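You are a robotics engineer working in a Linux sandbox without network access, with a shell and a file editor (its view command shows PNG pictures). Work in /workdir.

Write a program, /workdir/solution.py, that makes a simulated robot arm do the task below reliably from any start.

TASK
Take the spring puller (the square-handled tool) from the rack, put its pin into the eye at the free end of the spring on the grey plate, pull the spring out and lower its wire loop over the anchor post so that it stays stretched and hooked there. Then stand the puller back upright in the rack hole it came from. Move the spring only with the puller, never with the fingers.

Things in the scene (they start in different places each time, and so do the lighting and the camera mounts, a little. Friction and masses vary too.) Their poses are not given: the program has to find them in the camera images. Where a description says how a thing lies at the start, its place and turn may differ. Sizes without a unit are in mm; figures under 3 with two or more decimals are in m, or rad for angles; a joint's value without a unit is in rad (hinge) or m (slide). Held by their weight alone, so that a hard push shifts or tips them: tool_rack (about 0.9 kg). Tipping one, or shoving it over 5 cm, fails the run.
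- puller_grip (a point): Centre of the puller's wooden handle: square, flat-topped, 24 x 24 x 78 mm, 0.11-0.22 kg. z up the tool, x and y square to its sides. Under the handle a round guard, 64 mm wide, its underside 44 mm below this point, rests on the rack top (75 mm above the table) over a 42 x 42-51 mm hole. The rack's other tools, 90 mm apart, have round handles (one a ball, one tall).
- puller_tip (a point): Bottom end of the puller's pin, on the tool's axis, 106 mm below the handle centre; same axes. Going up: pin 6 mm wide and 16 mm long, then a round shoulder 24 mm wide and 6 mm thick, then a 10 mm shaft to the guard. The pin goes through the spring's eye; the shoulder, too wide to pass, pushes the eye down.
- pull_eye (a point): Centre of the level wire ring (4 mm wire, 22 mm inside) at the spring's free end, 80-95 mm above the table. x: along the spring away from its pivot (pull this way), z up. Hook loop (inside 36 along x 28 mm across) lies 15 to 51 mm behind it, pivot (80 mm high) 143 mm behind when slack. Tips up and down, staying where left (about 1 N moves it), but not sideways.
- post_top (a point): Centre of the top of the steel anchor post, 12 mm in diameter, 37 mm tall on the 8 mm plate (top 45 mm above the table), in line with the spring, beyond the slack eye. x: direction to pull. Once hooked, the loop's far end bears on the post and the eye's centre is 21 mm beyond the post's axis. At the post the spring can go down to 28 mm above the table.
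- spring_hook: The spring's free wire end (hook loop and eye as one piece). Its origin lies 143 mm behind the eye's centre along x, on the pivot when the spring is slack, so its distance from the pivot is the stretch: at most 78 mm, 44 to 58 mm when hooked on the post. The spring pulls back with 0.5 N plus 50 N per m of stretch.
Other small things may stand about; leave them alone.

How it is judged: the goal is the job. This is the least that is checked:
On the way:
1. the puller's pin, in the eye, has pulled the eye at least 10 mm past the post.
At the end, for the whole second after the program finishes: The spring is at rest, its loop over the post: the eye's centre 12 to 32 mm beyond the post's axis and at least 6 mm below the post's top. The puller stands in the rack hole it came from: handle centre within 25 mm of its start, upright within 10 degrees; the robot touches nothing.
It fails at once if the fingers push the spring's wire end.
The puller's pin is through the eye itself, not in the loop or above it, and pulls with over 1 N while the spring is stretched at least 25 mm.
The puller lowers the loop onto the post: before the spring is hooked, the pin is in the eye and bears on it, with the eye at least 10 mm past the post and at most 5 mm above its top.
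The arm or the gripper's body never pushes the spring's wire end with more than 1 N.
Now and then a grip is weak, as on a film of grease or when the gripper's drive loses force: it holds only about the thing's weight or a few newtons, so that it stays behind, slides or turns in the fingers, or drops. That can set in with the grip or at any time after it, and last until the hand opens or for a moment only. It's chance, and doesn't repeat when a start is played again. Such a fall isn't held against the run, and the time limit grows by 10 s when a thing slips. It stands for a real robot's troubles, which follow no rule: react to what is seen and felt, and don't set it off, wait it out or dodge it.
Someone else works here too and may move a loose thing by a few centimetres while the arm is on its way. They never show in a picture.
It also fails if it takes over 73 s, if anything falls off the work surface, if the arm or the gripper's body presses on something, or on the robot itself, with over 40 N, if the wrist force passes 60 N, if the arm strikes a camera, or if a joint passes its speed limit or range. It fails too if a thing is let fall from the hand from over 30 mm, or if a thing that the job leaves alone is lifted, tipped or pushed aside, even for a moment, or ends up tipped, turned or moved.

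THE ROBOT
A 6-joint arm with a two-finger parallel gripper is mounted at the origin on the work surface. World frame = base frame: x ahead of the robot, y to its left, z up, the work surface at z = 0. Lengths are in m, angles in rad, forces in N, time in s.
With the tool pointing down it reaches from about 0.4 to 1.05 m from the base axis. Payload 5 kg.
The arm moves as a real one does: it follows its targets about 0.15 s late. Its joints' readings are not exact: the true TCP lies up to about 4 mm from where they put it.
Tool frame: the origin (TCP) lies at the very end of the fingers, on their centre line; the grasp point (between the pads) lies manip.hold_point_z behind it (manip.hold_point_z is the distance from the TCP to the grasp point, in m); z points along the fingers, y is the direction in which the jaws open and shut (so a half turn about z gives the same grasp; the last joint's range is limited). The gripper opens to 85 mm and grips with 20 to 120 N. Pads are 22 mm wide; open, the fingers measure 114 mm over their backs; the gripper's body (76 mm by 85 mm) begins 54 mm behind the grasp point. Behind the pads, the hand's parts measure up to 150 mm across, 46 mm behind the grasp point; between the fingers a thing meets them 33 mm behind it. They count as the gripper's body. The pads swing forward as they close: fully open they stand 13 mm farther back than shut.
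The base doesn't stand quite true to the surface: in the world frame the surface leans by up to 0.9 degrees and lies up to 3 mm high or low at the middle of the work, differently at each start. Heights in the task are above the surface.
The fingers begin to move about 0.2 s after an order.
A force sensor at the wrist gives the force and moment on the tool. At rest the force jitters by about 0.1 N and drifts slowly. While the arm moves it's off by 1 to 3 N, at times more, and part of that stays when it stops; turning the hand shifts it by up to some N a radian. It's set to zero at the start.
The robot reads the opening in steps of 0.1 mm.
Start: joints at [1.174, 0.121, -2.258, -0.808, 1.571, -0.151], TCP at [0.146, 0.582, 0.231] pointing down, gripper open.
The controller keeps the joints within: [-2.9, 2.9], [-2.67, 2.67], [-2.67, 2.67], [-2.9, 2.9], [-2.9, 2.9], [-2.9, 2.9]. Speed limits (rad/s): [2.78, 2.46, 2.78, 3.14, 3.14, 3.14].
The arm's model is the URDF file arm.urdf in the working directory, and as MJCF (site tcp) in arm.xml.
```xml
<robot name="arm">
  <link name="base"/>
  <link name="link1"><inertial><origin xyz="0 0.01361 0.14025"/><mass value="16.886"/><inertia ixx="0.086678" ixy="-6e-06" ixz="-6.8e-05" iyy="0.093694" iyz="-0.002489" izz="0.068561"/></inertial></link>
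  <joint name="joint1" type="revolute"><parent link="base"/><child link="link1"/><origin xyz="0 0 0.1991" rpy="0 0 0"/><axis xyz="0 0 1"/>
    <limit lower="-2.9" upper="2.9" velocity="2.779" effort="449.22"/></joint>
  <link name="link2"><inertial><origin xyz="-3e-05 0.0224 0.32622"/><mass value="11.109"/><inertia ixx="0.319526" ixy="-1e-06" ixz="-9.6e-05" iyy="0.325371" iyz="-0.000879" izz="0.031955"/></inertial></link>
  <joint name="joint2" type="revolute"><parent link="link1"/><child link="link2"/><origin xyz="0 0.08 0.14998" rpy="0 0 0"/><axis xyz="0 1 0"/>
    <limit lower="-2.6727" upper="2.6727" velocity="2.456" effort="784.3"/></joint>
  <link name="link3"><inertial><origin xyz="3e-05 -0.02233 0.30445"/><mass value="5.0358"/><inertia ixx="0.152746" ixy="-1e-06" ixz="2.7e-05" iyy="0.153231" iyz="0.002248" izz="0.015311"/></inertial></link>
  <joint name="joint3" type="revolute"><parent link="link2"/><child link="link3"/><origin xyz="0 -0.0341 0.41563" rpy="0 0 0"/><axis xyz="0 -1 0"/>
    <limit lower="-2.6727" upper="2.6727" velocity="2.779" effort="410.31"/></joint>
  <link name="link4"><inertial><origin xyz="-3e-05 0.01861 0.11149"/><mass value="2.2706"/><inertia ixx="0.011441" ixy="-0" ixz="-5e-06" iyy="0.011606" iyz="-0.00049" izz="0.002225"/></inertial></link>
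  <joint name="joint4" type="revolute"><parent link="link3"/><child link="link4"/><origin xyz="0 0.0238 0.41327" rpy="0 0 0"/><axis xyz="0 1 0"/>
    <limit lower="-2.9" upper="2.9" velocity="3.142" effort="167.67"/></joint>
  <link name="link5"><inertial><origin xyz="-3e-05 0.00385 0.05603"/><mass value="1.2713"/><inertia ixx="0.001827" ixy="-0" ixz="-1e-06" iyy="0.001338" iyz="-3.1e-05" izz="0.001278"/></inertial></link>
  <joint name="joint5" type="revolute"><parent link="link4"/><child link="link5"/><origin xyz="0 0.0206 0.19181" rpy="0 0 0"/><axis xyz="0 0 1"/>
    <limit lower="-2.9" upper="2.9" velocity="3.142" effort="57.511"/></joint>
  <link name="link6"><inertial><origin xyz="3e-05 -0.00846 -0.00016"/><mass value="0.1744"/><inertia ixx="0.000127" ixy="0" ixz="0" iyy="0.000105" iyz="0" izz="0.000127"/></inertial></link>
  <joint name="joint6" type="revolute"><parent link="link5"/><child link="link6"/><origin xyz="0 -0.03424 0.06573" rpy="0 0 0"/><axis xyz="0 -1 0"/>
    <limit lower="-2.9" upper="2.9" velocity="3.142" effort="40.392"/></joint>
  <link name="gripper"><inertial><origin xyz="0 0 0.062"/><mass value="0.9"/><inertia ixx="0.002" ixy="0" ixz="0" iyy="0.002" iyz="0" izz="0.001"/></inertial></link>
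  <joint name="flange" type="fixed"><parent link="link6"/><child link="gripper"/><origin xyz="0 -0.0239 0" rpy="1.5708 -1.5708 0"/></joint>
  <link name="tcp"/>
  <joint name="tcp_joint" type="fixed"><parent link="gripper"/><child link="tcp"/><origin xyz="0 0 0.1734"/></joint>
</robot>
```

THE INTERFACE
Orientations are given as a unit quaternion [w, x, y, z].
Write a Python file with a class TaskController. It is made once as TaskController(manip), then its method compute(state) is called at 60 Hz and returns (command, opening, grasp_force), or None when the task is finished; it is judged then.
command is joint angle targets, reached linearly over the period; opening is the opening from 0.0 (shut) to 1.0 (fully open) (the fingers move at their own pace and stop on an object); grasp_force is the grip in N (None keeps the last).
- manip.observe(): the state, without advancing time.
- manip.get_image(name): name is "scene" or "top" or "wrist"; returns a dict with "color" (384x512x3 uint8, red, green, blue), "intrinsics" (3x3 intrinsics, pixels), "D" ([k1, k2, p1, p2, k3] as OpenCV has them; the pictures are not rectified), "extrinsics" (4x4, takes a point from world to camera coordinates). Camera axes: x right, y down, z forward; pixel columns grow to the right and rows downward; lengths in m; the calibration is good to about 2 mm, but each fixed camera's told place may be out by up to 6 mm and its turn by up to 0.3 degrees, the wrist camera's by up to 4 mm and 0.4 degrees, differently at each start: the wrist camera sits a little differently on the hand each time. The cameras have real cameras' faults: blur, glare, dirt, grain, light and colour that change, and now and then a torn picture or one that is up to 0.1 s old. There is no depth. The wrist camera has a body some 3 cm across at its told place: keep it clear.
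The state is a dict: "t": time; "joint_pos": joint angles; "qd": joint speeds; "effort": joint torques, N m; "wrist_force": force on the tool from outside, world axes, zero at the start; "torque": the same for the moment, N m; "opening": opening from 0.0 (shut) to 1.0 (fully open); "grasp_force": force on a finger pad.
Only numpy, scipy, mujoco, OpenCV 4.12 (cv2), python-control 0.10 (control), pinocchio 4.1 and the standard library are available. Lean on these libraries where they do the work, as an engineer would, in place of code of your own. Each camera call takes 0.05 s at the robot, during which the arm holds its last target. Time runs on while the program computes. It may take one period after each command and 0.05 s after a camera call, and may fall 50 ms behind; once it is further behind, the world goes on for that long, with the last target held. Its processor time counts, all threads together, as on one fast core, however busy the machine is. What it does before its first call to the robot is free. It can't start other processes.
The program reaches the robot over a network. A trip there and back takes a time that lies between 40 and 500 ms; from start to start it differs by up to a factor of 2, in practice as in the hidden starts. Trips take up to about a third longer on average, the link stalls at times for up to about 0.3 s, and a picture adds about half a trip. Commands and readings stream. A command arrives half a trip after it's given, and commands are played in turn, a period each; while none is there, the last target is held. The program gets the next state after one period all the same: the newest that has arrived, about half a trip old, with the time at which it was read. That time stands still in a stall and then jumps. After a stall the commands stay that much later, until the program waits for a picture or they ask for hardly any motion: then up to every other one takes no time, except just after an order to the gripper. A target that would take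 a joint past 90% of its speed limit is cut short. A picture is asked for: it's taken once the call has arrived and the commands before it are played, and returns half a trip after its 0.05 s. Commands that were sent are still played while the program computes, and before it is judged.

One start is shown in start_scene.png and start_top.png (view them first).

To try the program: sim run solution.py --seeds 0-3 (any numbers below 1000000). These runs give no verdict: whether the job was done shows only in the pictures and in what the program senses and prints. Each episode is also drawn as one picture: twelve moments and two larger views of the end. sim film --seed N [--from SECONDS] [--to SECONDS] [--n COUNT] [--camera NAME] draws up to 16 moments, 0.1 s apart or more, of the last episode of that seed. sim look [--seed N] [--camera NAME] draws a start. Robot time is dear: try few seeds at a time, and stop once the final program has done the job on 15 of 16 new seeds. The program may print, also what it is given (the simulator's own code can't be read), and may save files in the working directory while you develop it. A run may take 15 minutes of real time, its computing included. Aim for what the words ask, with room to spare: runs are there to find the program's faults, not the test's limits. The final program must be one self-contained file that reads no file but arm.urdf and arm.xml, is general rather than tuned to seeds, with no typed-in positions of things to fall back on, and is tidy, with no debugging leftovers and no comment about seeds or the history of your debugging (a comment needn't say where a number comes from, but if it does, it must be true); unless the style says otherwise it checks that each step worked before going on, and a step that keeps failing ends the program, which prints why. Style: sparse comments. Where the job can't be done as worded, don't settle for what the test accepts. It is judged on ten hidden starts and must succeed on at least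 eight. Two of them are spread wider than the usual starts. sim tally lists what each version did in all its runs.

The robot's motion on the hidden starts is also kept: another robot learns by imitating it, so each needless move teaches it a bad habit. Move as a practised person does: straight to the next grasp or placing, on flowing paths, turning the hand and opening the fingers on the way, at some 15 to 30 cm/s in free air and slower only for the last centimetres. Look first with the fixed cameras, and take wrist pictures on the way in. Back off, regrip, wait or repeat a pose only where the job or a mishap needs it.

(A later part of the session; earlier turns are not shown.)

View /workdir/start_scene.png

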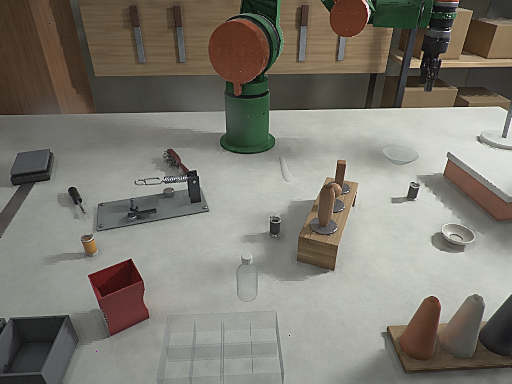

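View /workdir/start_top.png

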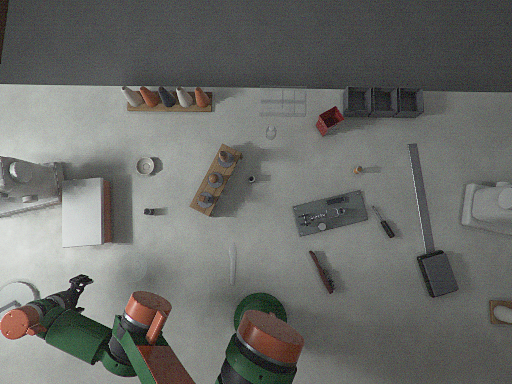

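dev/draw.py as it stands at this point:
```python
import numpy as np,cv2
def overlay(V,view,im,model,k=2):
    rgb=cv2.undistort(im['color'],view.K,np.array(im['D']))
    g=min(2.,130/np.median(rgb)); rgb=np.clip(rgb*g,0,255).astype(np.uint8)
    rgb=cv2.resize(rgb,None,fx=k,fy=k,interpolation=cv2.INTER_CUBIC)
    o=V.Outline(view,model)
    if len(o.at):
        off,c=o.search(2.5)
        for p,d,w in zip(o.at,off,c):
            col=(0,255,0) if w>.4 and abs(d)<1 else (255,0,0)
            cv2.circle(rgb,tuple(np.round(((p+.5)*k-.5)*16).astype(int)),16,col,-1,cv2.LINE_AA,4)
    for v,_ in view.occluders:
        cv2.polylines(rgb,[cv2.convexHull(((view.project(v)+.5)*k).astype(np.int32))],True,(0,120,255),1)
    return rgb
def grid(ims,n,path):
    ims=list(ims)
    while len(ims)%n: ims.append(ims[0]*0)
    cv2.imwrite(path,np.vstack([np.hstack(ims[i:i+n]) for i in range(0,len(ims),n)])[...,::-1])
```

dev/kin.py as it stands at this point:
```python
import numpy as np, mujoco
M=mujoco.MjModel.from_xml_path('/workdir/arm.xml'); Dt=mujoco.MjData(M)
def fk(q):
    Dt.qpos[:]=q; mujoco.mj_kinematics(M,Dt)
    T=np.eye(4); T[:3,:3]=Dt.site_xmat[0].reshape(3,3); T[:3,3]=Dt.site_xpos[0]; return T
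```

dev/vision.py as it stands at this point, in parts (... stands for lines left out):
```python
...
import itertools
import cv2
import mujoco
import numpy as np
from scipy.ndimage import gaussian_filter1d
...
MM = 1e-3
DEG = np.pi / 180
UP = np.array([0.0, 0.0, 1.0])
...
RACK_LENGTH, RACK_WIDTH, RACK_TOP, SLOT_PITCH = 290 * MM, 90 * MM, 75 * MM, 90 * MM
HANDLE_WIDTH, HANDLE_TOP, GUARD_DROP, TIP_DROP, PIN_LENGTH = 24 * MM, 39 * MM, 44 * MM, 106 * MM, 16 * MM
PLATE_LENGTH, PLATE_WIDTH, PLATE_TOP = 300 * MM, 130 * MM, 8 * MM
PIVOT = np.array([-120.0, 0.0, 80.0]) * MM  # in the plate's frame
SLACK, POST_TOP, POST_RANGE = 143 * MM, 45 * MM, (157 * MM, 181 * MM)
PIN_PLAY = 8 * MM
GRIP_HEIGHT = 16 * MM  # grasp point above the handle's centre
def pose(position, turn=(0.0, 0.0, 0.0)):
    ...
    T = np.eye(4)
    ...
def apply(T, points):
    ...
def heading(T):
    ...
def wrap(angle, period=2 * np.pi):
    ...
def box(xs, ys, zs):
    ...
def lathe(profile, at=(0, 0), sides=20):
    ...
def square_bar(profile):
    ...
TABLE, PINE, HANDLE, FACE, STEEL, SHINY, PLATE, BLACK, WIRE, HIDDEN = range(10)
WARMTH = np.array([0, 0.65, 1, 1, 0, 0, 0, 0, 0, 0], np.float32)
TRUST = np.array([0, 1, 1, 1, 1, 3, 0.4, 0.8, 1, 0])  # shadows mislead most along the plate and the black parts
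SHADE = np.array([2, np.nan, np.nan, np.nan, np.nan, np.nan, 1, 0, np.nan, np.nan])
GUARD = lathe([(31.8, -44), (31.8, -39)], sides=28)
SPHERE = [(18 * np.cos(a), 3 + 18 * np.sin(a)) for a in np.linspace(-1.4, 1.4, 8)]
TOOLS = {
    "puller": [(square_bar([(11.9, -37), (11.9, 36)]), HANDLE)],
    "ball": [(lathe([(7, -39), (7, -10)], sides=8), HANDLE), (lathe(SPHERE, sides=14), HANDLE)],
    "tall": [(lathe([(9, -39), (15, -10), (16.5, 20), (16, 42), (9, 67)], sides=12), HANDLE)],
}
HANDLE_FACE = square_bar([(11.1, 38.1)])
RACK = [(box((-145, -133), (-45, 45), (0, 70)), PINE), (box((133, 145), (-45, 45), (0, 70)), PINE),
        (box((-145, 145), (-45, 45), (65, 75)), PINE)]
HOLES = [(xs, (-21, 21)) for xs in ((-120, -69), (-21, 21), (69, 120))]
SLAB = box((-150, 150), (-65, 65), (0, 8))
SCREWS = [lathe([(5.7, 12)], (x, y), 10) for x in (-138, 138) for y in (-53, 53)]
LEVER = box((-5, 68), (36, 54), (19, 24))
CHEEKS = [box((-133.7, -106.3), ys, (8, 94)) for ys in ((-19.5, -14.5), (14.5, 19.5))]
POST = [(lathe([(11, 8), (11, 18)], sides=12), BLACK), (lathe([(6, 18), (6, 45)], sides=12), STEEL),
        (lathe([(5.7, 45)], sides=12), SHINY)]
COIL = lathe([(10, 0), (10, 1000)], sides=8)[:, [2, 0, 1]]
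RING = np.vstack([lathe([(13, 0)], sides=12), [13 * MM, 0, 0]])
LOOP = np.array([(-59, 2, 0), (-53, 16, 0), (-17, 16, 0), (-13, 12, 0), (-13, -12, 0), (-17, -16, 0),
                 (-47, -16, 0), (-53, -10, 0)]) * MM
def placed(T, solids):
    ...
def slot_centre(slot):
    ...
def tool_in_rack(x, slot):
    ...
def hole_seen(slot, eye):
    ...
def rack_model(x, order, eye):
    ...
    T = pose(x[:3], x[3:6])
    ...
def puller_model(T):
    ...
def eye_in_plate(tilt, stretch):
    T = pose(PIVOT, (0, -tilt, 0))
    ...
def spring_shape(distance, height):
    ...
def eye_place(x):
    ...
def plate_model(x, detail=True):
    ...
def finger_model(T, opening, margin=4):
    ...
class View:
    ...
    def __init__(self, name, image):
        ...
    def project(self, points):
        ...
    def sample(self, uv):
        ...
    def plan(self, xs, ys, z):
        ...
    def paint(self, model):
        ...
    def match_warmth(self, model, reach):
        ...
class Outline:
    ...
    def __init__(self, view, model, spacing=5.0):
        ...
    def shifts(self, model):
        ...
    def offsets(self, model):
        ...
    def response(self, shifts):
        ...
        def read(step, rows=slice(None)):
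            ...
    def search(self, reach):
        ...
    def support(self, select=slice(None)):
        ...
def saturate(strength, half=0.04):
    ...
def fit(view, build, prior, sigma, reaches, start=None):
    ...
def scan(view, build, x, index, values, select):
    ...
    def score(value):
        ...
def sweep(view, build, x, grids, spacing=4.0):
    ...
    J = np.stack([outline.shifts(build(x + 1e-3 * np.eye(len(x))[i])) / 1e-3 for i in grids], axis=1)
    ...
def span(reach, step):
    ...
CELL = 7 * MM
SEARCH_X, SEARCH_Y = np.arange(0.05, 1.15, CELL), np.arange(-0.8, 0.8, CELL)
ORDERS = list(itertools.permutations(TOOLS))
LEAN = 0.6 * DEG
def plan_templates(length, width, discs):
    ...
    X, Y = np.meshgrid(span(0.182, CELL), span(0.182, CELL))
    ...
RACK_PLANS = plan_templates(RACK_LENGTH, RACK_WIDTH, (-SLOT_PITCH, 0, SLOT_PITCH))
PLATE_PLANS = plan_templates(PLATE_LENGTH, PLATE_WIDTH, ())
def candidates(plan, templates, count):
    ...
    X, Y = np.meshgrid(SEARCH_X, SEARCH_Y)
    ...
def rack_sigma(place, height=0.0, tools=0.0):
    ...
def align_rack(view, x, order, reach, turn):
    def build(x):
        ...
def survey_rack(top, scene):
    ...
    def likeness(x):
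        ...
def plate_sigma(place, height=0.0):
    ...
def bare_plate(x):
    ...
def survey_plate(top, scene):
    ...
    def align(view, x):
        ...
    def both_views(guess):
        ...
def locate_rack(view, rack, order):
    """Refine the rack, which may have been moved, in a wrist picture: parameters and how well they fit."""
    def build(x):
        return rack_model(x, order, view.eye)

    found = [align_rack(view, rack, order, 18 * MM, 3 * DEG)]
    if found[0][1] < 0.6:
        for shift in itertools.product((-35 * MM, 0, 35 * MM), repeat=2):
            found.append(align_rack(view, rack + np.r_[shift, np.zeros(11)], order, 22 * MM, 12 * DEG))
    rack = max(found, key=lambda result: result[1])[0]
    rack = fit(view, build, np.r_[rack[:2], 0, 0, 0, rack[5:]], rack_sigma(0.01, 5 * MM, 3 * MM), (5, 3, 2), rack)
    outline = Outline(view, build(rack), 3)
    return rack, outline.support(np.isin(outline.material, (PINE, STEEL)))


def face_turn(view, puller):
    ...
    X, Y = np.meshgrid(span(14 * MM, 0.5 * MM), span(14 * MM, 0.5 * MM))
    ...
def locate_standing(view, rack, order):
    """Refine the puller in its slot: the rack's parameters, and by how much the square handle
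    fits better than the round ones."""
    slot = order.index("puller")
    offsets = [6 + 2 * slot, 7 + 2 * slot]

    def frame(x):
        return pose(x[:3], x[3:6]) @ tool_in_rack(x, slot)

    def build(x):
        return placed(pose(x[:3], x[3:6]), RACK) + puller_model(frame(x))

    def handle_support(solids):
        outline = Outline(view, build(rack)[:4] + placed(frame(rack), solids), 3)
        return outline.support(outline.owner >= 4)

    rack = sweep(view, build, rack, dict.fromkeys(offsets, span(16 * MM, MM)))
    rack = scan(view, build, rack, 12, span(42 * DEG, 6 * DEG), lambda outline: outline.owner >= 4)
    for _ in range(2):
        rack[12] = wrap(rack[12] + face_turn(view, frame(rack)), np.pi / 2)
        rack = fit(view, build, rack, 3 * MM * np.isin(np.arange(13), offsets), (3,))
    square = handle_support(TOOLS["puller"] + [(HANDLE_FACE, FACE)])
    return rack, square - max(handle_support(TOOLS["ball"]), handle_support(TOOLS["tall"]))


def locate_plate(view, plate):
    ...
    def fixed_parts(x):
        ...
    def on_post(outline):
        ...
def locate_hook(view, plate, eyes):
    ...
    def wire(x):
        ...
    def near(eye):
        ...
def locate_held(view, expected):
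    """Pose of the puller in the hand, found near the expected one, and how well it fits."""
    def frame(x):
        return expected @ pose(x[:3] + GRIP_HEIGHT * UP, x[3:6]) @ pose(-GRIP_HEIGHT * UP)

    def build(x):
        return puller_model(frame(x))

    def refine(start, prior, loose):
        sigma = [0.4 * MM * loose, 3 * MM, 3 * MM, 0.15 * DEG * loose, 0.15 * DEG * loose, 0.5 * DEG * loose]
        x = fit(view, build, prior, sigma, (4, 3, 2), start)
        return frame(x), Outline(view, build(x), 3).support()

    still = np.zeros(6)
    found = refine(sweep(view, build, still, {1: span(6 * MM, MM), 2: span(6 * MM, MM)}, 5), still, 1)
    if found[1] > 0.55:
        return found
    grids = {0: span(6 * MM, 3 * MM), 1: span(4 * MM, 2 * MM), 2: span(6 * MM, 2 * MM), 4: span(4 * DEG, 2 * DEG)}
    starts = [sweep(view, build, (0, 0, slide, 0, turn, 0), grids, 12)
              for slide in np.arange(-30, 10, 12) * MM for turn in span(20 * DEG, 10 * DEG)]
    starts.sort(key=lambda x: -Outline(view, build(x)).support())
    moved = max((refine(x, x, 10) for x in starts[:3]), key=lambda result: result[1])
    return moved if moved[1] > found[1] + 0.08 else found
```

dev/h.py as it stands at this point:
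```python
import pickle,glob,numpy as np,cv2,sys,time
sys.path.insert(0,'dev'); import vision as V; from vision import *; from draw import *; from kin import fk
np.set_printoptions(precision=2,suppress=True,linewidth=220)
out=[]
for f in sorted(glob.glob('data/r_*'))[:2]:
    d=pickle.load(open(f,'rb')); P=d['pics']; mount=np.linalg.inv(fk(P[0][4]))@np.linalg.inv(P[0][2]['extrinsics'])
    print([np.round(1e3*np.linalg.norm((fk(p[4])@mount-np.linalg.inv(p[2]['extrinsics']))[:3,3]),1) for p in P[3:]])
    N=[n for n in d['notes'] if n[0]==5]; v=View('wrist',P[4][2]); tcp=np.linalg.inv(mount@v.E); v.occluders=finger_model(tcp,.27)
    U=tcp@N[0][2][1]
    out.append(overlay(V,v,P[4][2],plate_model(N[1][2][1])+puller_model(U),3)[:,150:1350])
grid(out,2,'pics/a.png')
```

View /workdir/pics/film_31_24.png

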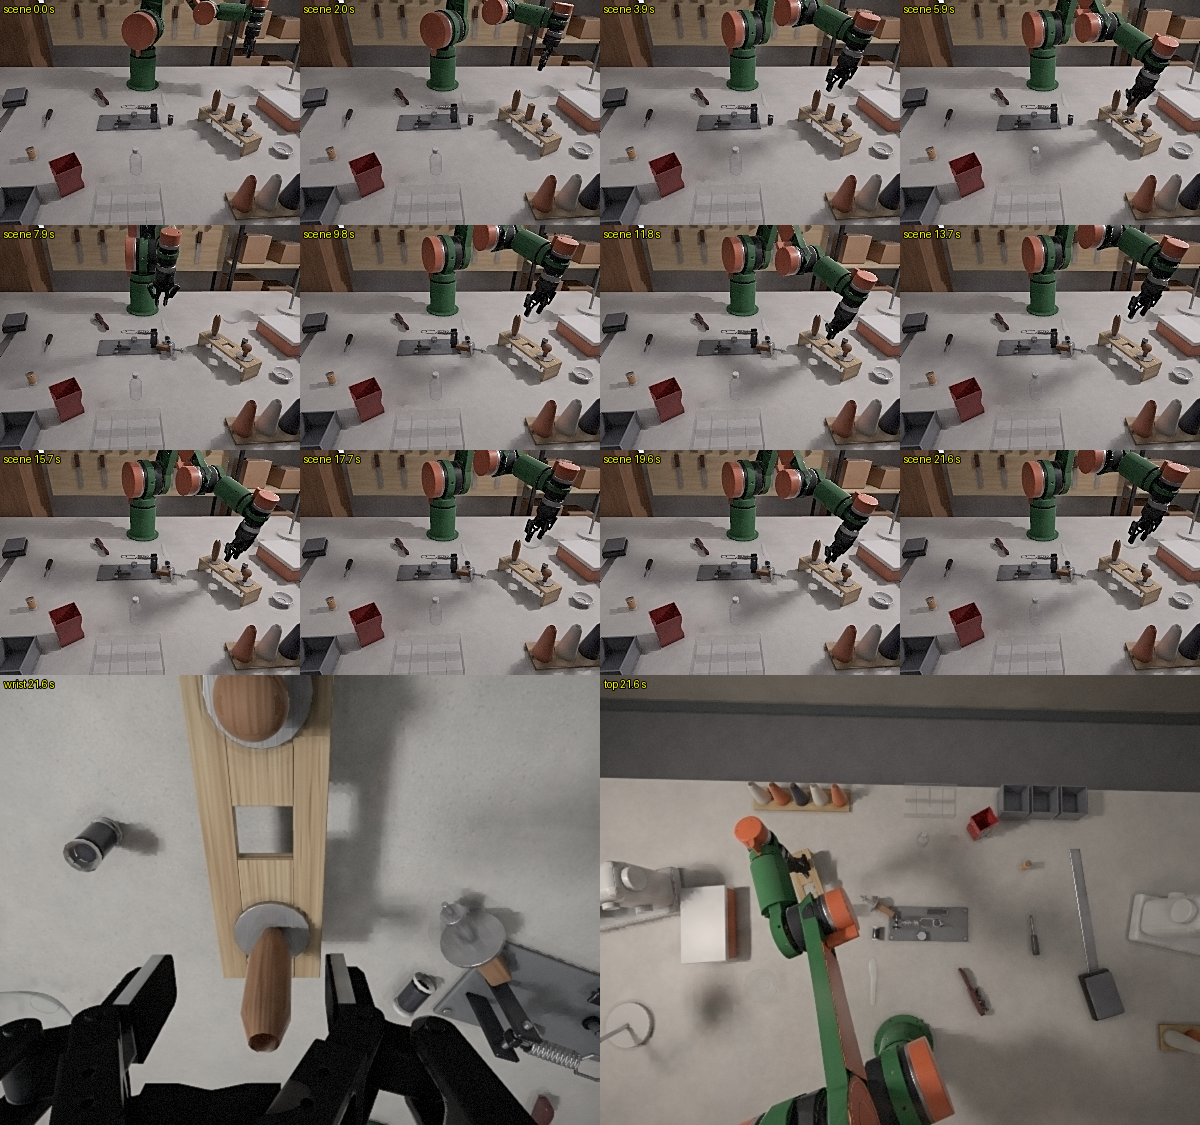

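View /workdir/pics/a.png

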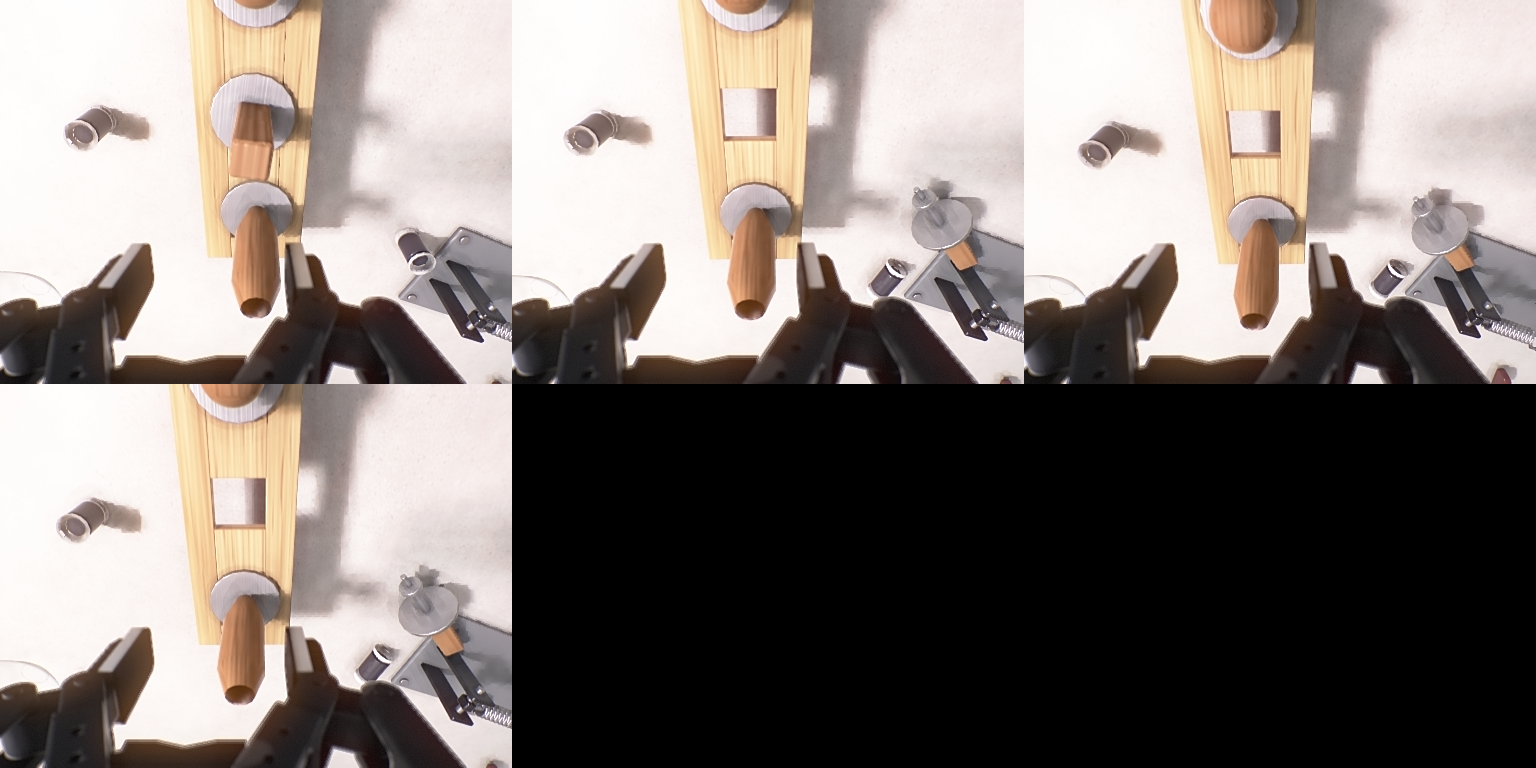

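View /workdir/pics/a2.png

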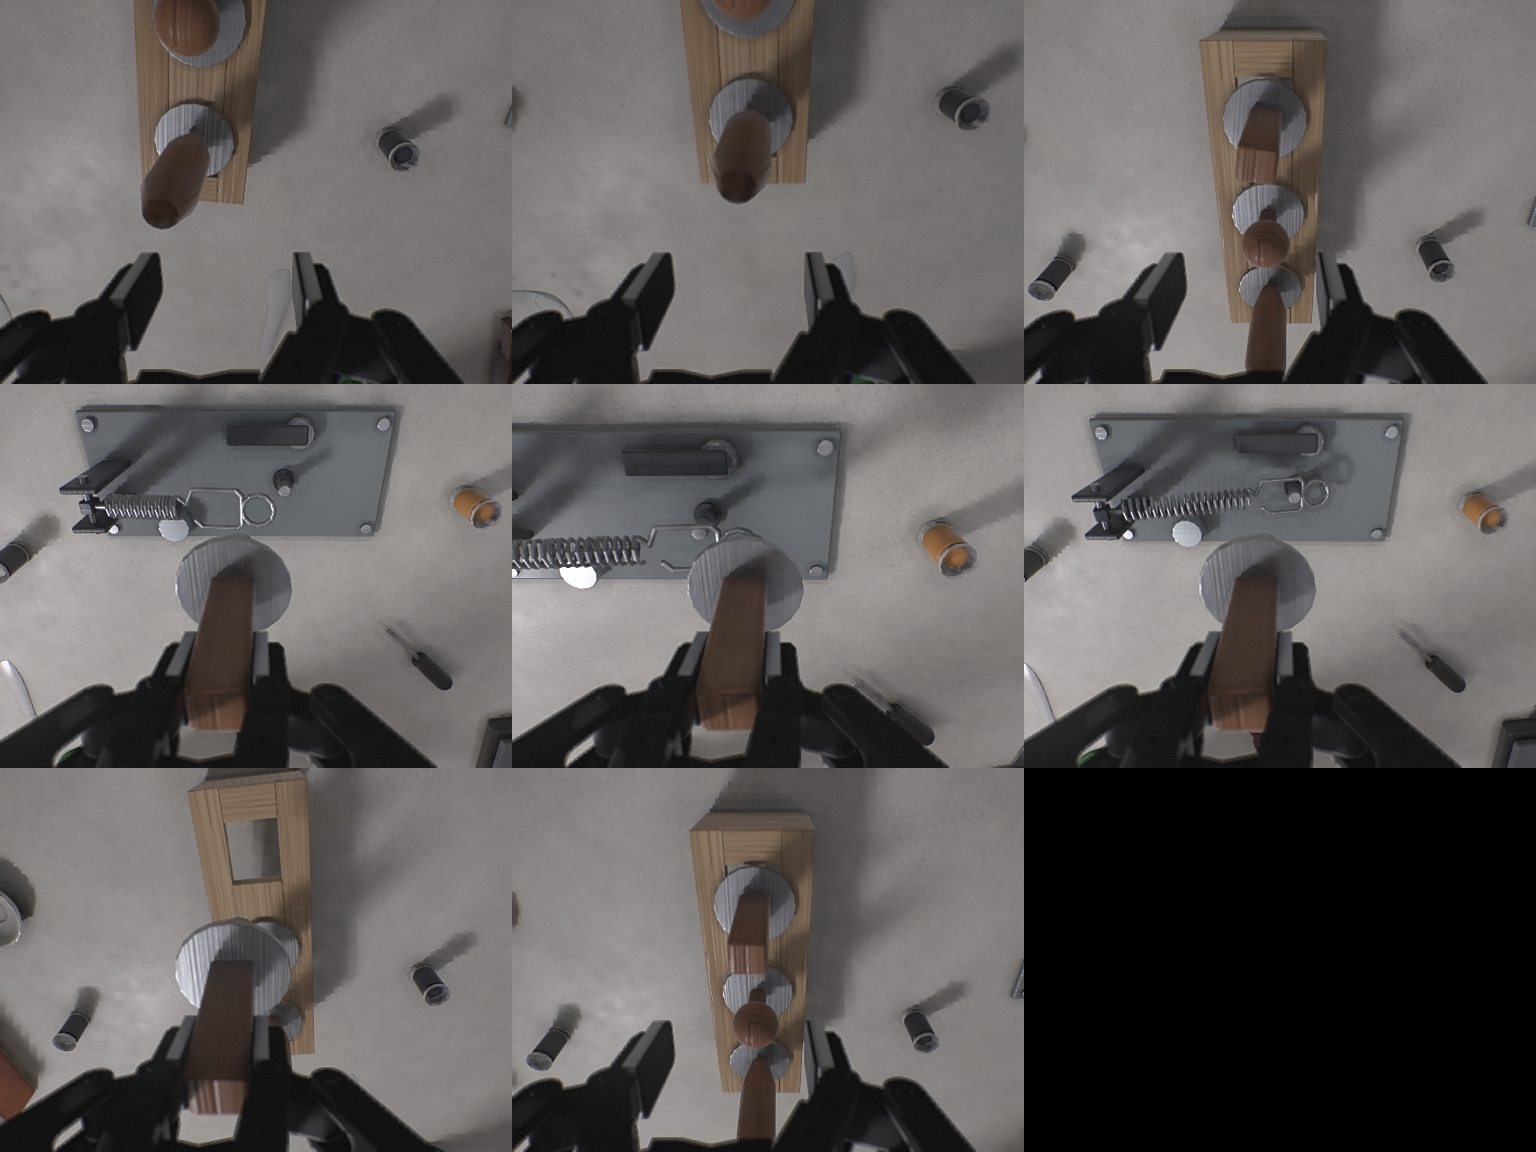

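```bash
cd /workdir; python - <<'E'
s=open('dev/vision.py').read()
s=s.replace('''    """Refine the puller in its slot: the rack's parameters, and by how much the square handle
    fits better than the round ones."""''','''    """Refine the puller in its slot: the rack's parameters, how well the guard fits,
    and by how much the square handle fits better than the round ones."""''')
s=s.replace('''    return rack, square - max(handle_support(TOOLS["ball"]), handle_support(TOOLS["tall"]))''','''    outline = Outline(view, build(rack), 3)
    return (rack, outline.support(outline.material == STEEL),
            square - max(handle_support(TOOLS["ball"]), handle_support(TOOLS["tall"])))''')
a=s.index('    def refine(start, prior, loose)')
s=s[:a]+'''    def refine(start, prior, loose):
        sigma = [0.4 * MM * loose, 3 * MM, 3 * MM, 0.15 * DEG * loose, 0.15 * DEG * loose, 0.5 * DEG * loose]
        x = fit(view, build, prior, sigma, (4, 3, 2), start)
        return Outline(view, build(x), 3).support(), x

    still = np.zeros(6)
    support, x = refine(sweep(view, build, still, {1: span(6 * MM, MM), 2: span(6 * MM, MM)}), still, 1)
    if support < 0.52:
        grids = {0: span(6 * MM, 2 * MM), 1: span(4 * MM, 2 * MM), 2: span(6 * MM, 2 * MM), 4: span(5 * DEG, DEG)}
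        starts = [sweep(view, build, (0, 0, slide, 0, turn, 0), grids, 10)
                  for slide in np.arange(-30, 10, 12) * MM for turn in span(20 * DEG, 10 * DEG)]
        starts.sort(key=lambda start: -Outline(view, build(start)).support())
        best, moved = max((refine(start, start, 10) for start in starts[:3]), key=lambda result: result[0])
        if best > support + 0.08 and np.abs(Outline(view, build(x)).offsets(build(moved))).max() > 4:
            support, x = best, moved
    return frame(x), support
'''
open('dev/vision.py','w').write(s)
E
cat > dev/m.py <<'E'
import pickle,glob,numpy as np,cv2,sys,time
sys.path.insert(0,'dev'); import vision as V; from vision import *; from draw import *; from kin import fk
np.set_printoptions(precision=2,suppress=True,linewidth=220)
out=[]
for f in sorted(glob.glob('data/r_*'))[8:]:
    d=pickle.load(open(f,'rb')); P=d['pics']; mount=np.linalg.inv(fk(P[0][4]))@np.linalg.inv(P[0][2]['extrinsics'])
    r=[];h=[]
    for N in d['notes']:
        im=P[N[0]-1][2]; v=View(P[N[0]-1][1],im); tcp=np.linalg.inv(mount@v.E)
        if N[2][0]=='rack':
            x=N[2][1].copy(); x[6:]=0; v.occluders=finger_model(tcp,.7); order=N[2][2]
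            x,a=locate_rack(v,x,order); y,g,b=locate_standing(v,x,order); r.append(np.array([a,g,b])); last=y
            if '6648' in f and len(r)==1: out.append(overlay(V,v,im,rack_model(y,order,v.eye),3)[:900,400:1100])
        if N[2][0]=='held':
            if N[2][2]<.1: H=N[2][1]; continue
            v.occluders=finger_model(tcp,.27); U,s=locate_held(v,tcp@H); H=np.linalg.inv(tcp)@U; h.append('%.0f,%.0f/%.2f'%(*(apply(H,-TIP_DROP*UP)*1e3)[::2],s))
        if N[2][0]=='hole':
            v.occluders=finger_model(tcp,.27)+[(a,HIDDEN) for a,_ in puller_model(tcp@H)]; o=tuple(None if n=='puller' else n for n in order); e=[]
            for off in ((0,0,0),(-.03,.022,-.1),(.035,.01,.1),(.012,-.03,0)):
                x=last.copy(); x[[0,1,5]]+=off; y,a=locate_rack(v,x,o); c=slot_centre(order.index('puller'))
                e.append('%.0f/%.2f'%(1e3*np.linalg.norm(apply(pose(y[:3],y[3:6]),c)-apply(pose(last[:3],last[3:6]),c)),a))
                if '6682' in f and off[0]<0.02 and off[1]>=0: out.append(overlay(V,v,im,rack_model(y,o,v.eye),3)[:900,400:1100])
    print(f[-11:-4],*r,'|',*h,'|',order.index('puller'),*e)
grid(out,3,'pics/a.png')
E
python dev/m.py
```

View /workdir/pics/a.png

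View /workdir/pics/b3.png

```text
6416.41 [0.87 0.84 0.4 ] [0.83 0.81 0.49] | 32,99/0.74 32,100/0.65 32,99/0.72 32,100/0.68 | 1 0/0.78 1/0.78 24/0.52 1/0.78
6417.05 [0.8  0.77 0.47] [0.86 0.83 0.4 ] | 31,100/0.63 31,100/0.58 32,100/0.63 32,100/0.64 | 2 2/0.90 2/0.90 2/0.90 2/0.90
6418.37 [0.86 0.82 0.52] [0.85 0.82 0.46] | 32,99/0.66 32,99/0.61 32,99/0.63 32,99/0.69 | 0 1/0.89 1/0.89 1/0.89 1/0.89
6418.56 [0.88 0.88 0.42] [0.86 0.86 0.52] | 32,100/0.67 32,100/0.59 32,99/0.60 32,99/0.66 | 0 0/0.84 0/0.84 0/0.84 0/0.84
6450.71 [0.93 0.93 0.52] [0.92 0.91 0.58] | 32,100/0.69 32,100/0.65 32,100/0.69 32,100/0.62 | 0 1/0.88 1/0.88 1/0.88 1/0.88
6450.72 [0.9  0.85 0.42] [0.89 0.84 0.49] | 32,100/0.69 32,100/0.61 32,100/0.70 32,100/0.68 | 0 1/0.89 1/0.90 1/0.90 1/0.89
6452.80 [0.88 0.86 0.55] [0.86 0.81 0.52] | 32,101/0.63 32,101/0.61 32,101/0.59 32,101/0.58 | 1 1/0.86 1/0.86 23/0.55 1/0.86
6453.14 [0.87 0.85 0.37] [0.84 0.8  0.55] | 32,100/0.69 32,100/0.68 32,100/0.73 32,100/0.69 | 0 1/0.79 1/0.79 1/0.79 1/0.79
6483.64 [0.89 0.88 0.49] [0.88 0.83 0.58] | 32,101/0.65 32,101/0.67 32,101/0.66 32,100/0.64 | 1 1/0.86 1/0.86 24/0.55 1/0.86
6485.75 [0.85 0.81 0.43] [0.87 0.8  0.39] | 32,98/0.70 32,98/0.68 32,98/0.72 32,98/0.75 | 2 1/0.88 12/0.66 1/0.88 1/0.88
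6487.42 [0.87 0.85 0.41] [0.83 0.71 0.39] | 32,100/0.67 32,100/0.69 32,100/0.66 32,100/0.69 | 0 1/0.85 1/0.85 1/0.85 1/0.85
6489.71 [0.75 0.84 0.54] [0.75 0.81 0.56] | 32,99/0.76 33,99/0.71 33,99/0.76 33,100/0.70 | 1 1/0.76 0/0.74 1/0.75 0/0.74
6603.10 [0.85 0.81 0.44] [0.86 0.82 0.49] [0.87 0.84 0.33] | 33,100/0.68 33,100/0.64 33,100/0.69 33,100/0.61 | 1 1/0.90 1/0.90 20/0.56 31/0.57
6648.46 [0.89 0.85 0.22] [0.89 0.86 0.39] [0.86 0.83 0.41] | 36,131/0.69 37,132/0.65 32,100/0.64 32,100/0.63 32,100/0.65 32,100/0.71 | 0 1/0.80 1/0.80 1/0.80 1/0.80
6682.22 [ 0.86  0.86 -0.33] [ 0.85  0.84 -0.17] [0.8  0.75 0.52] [0.8  0.78 0.42] | 32,101/0.59 32,101/0.52 32,101/0.58 32,101/0.56 | 2 0/0.83 7/0.63 0/0.83 0/0.83
6713.94 [0.84 0.89 0.35] [0.84 0.84 0.39] | 32,100/0.55 32,100/0.48 32,100/0.49 33,103/0.60 33,103/0.60 33,103/0.62 33,103/0.54 | 2 1/0.81 1/0.81 1/0.81 1/0.81
6741.54 [0.8  0.82 0.48] [0.6  0.16 0.25] [0.63 0.2  0.28] [0.61 0.2  0.21] | | 1 1/0.81 1/0.81 1/0.81 1/0.81
```

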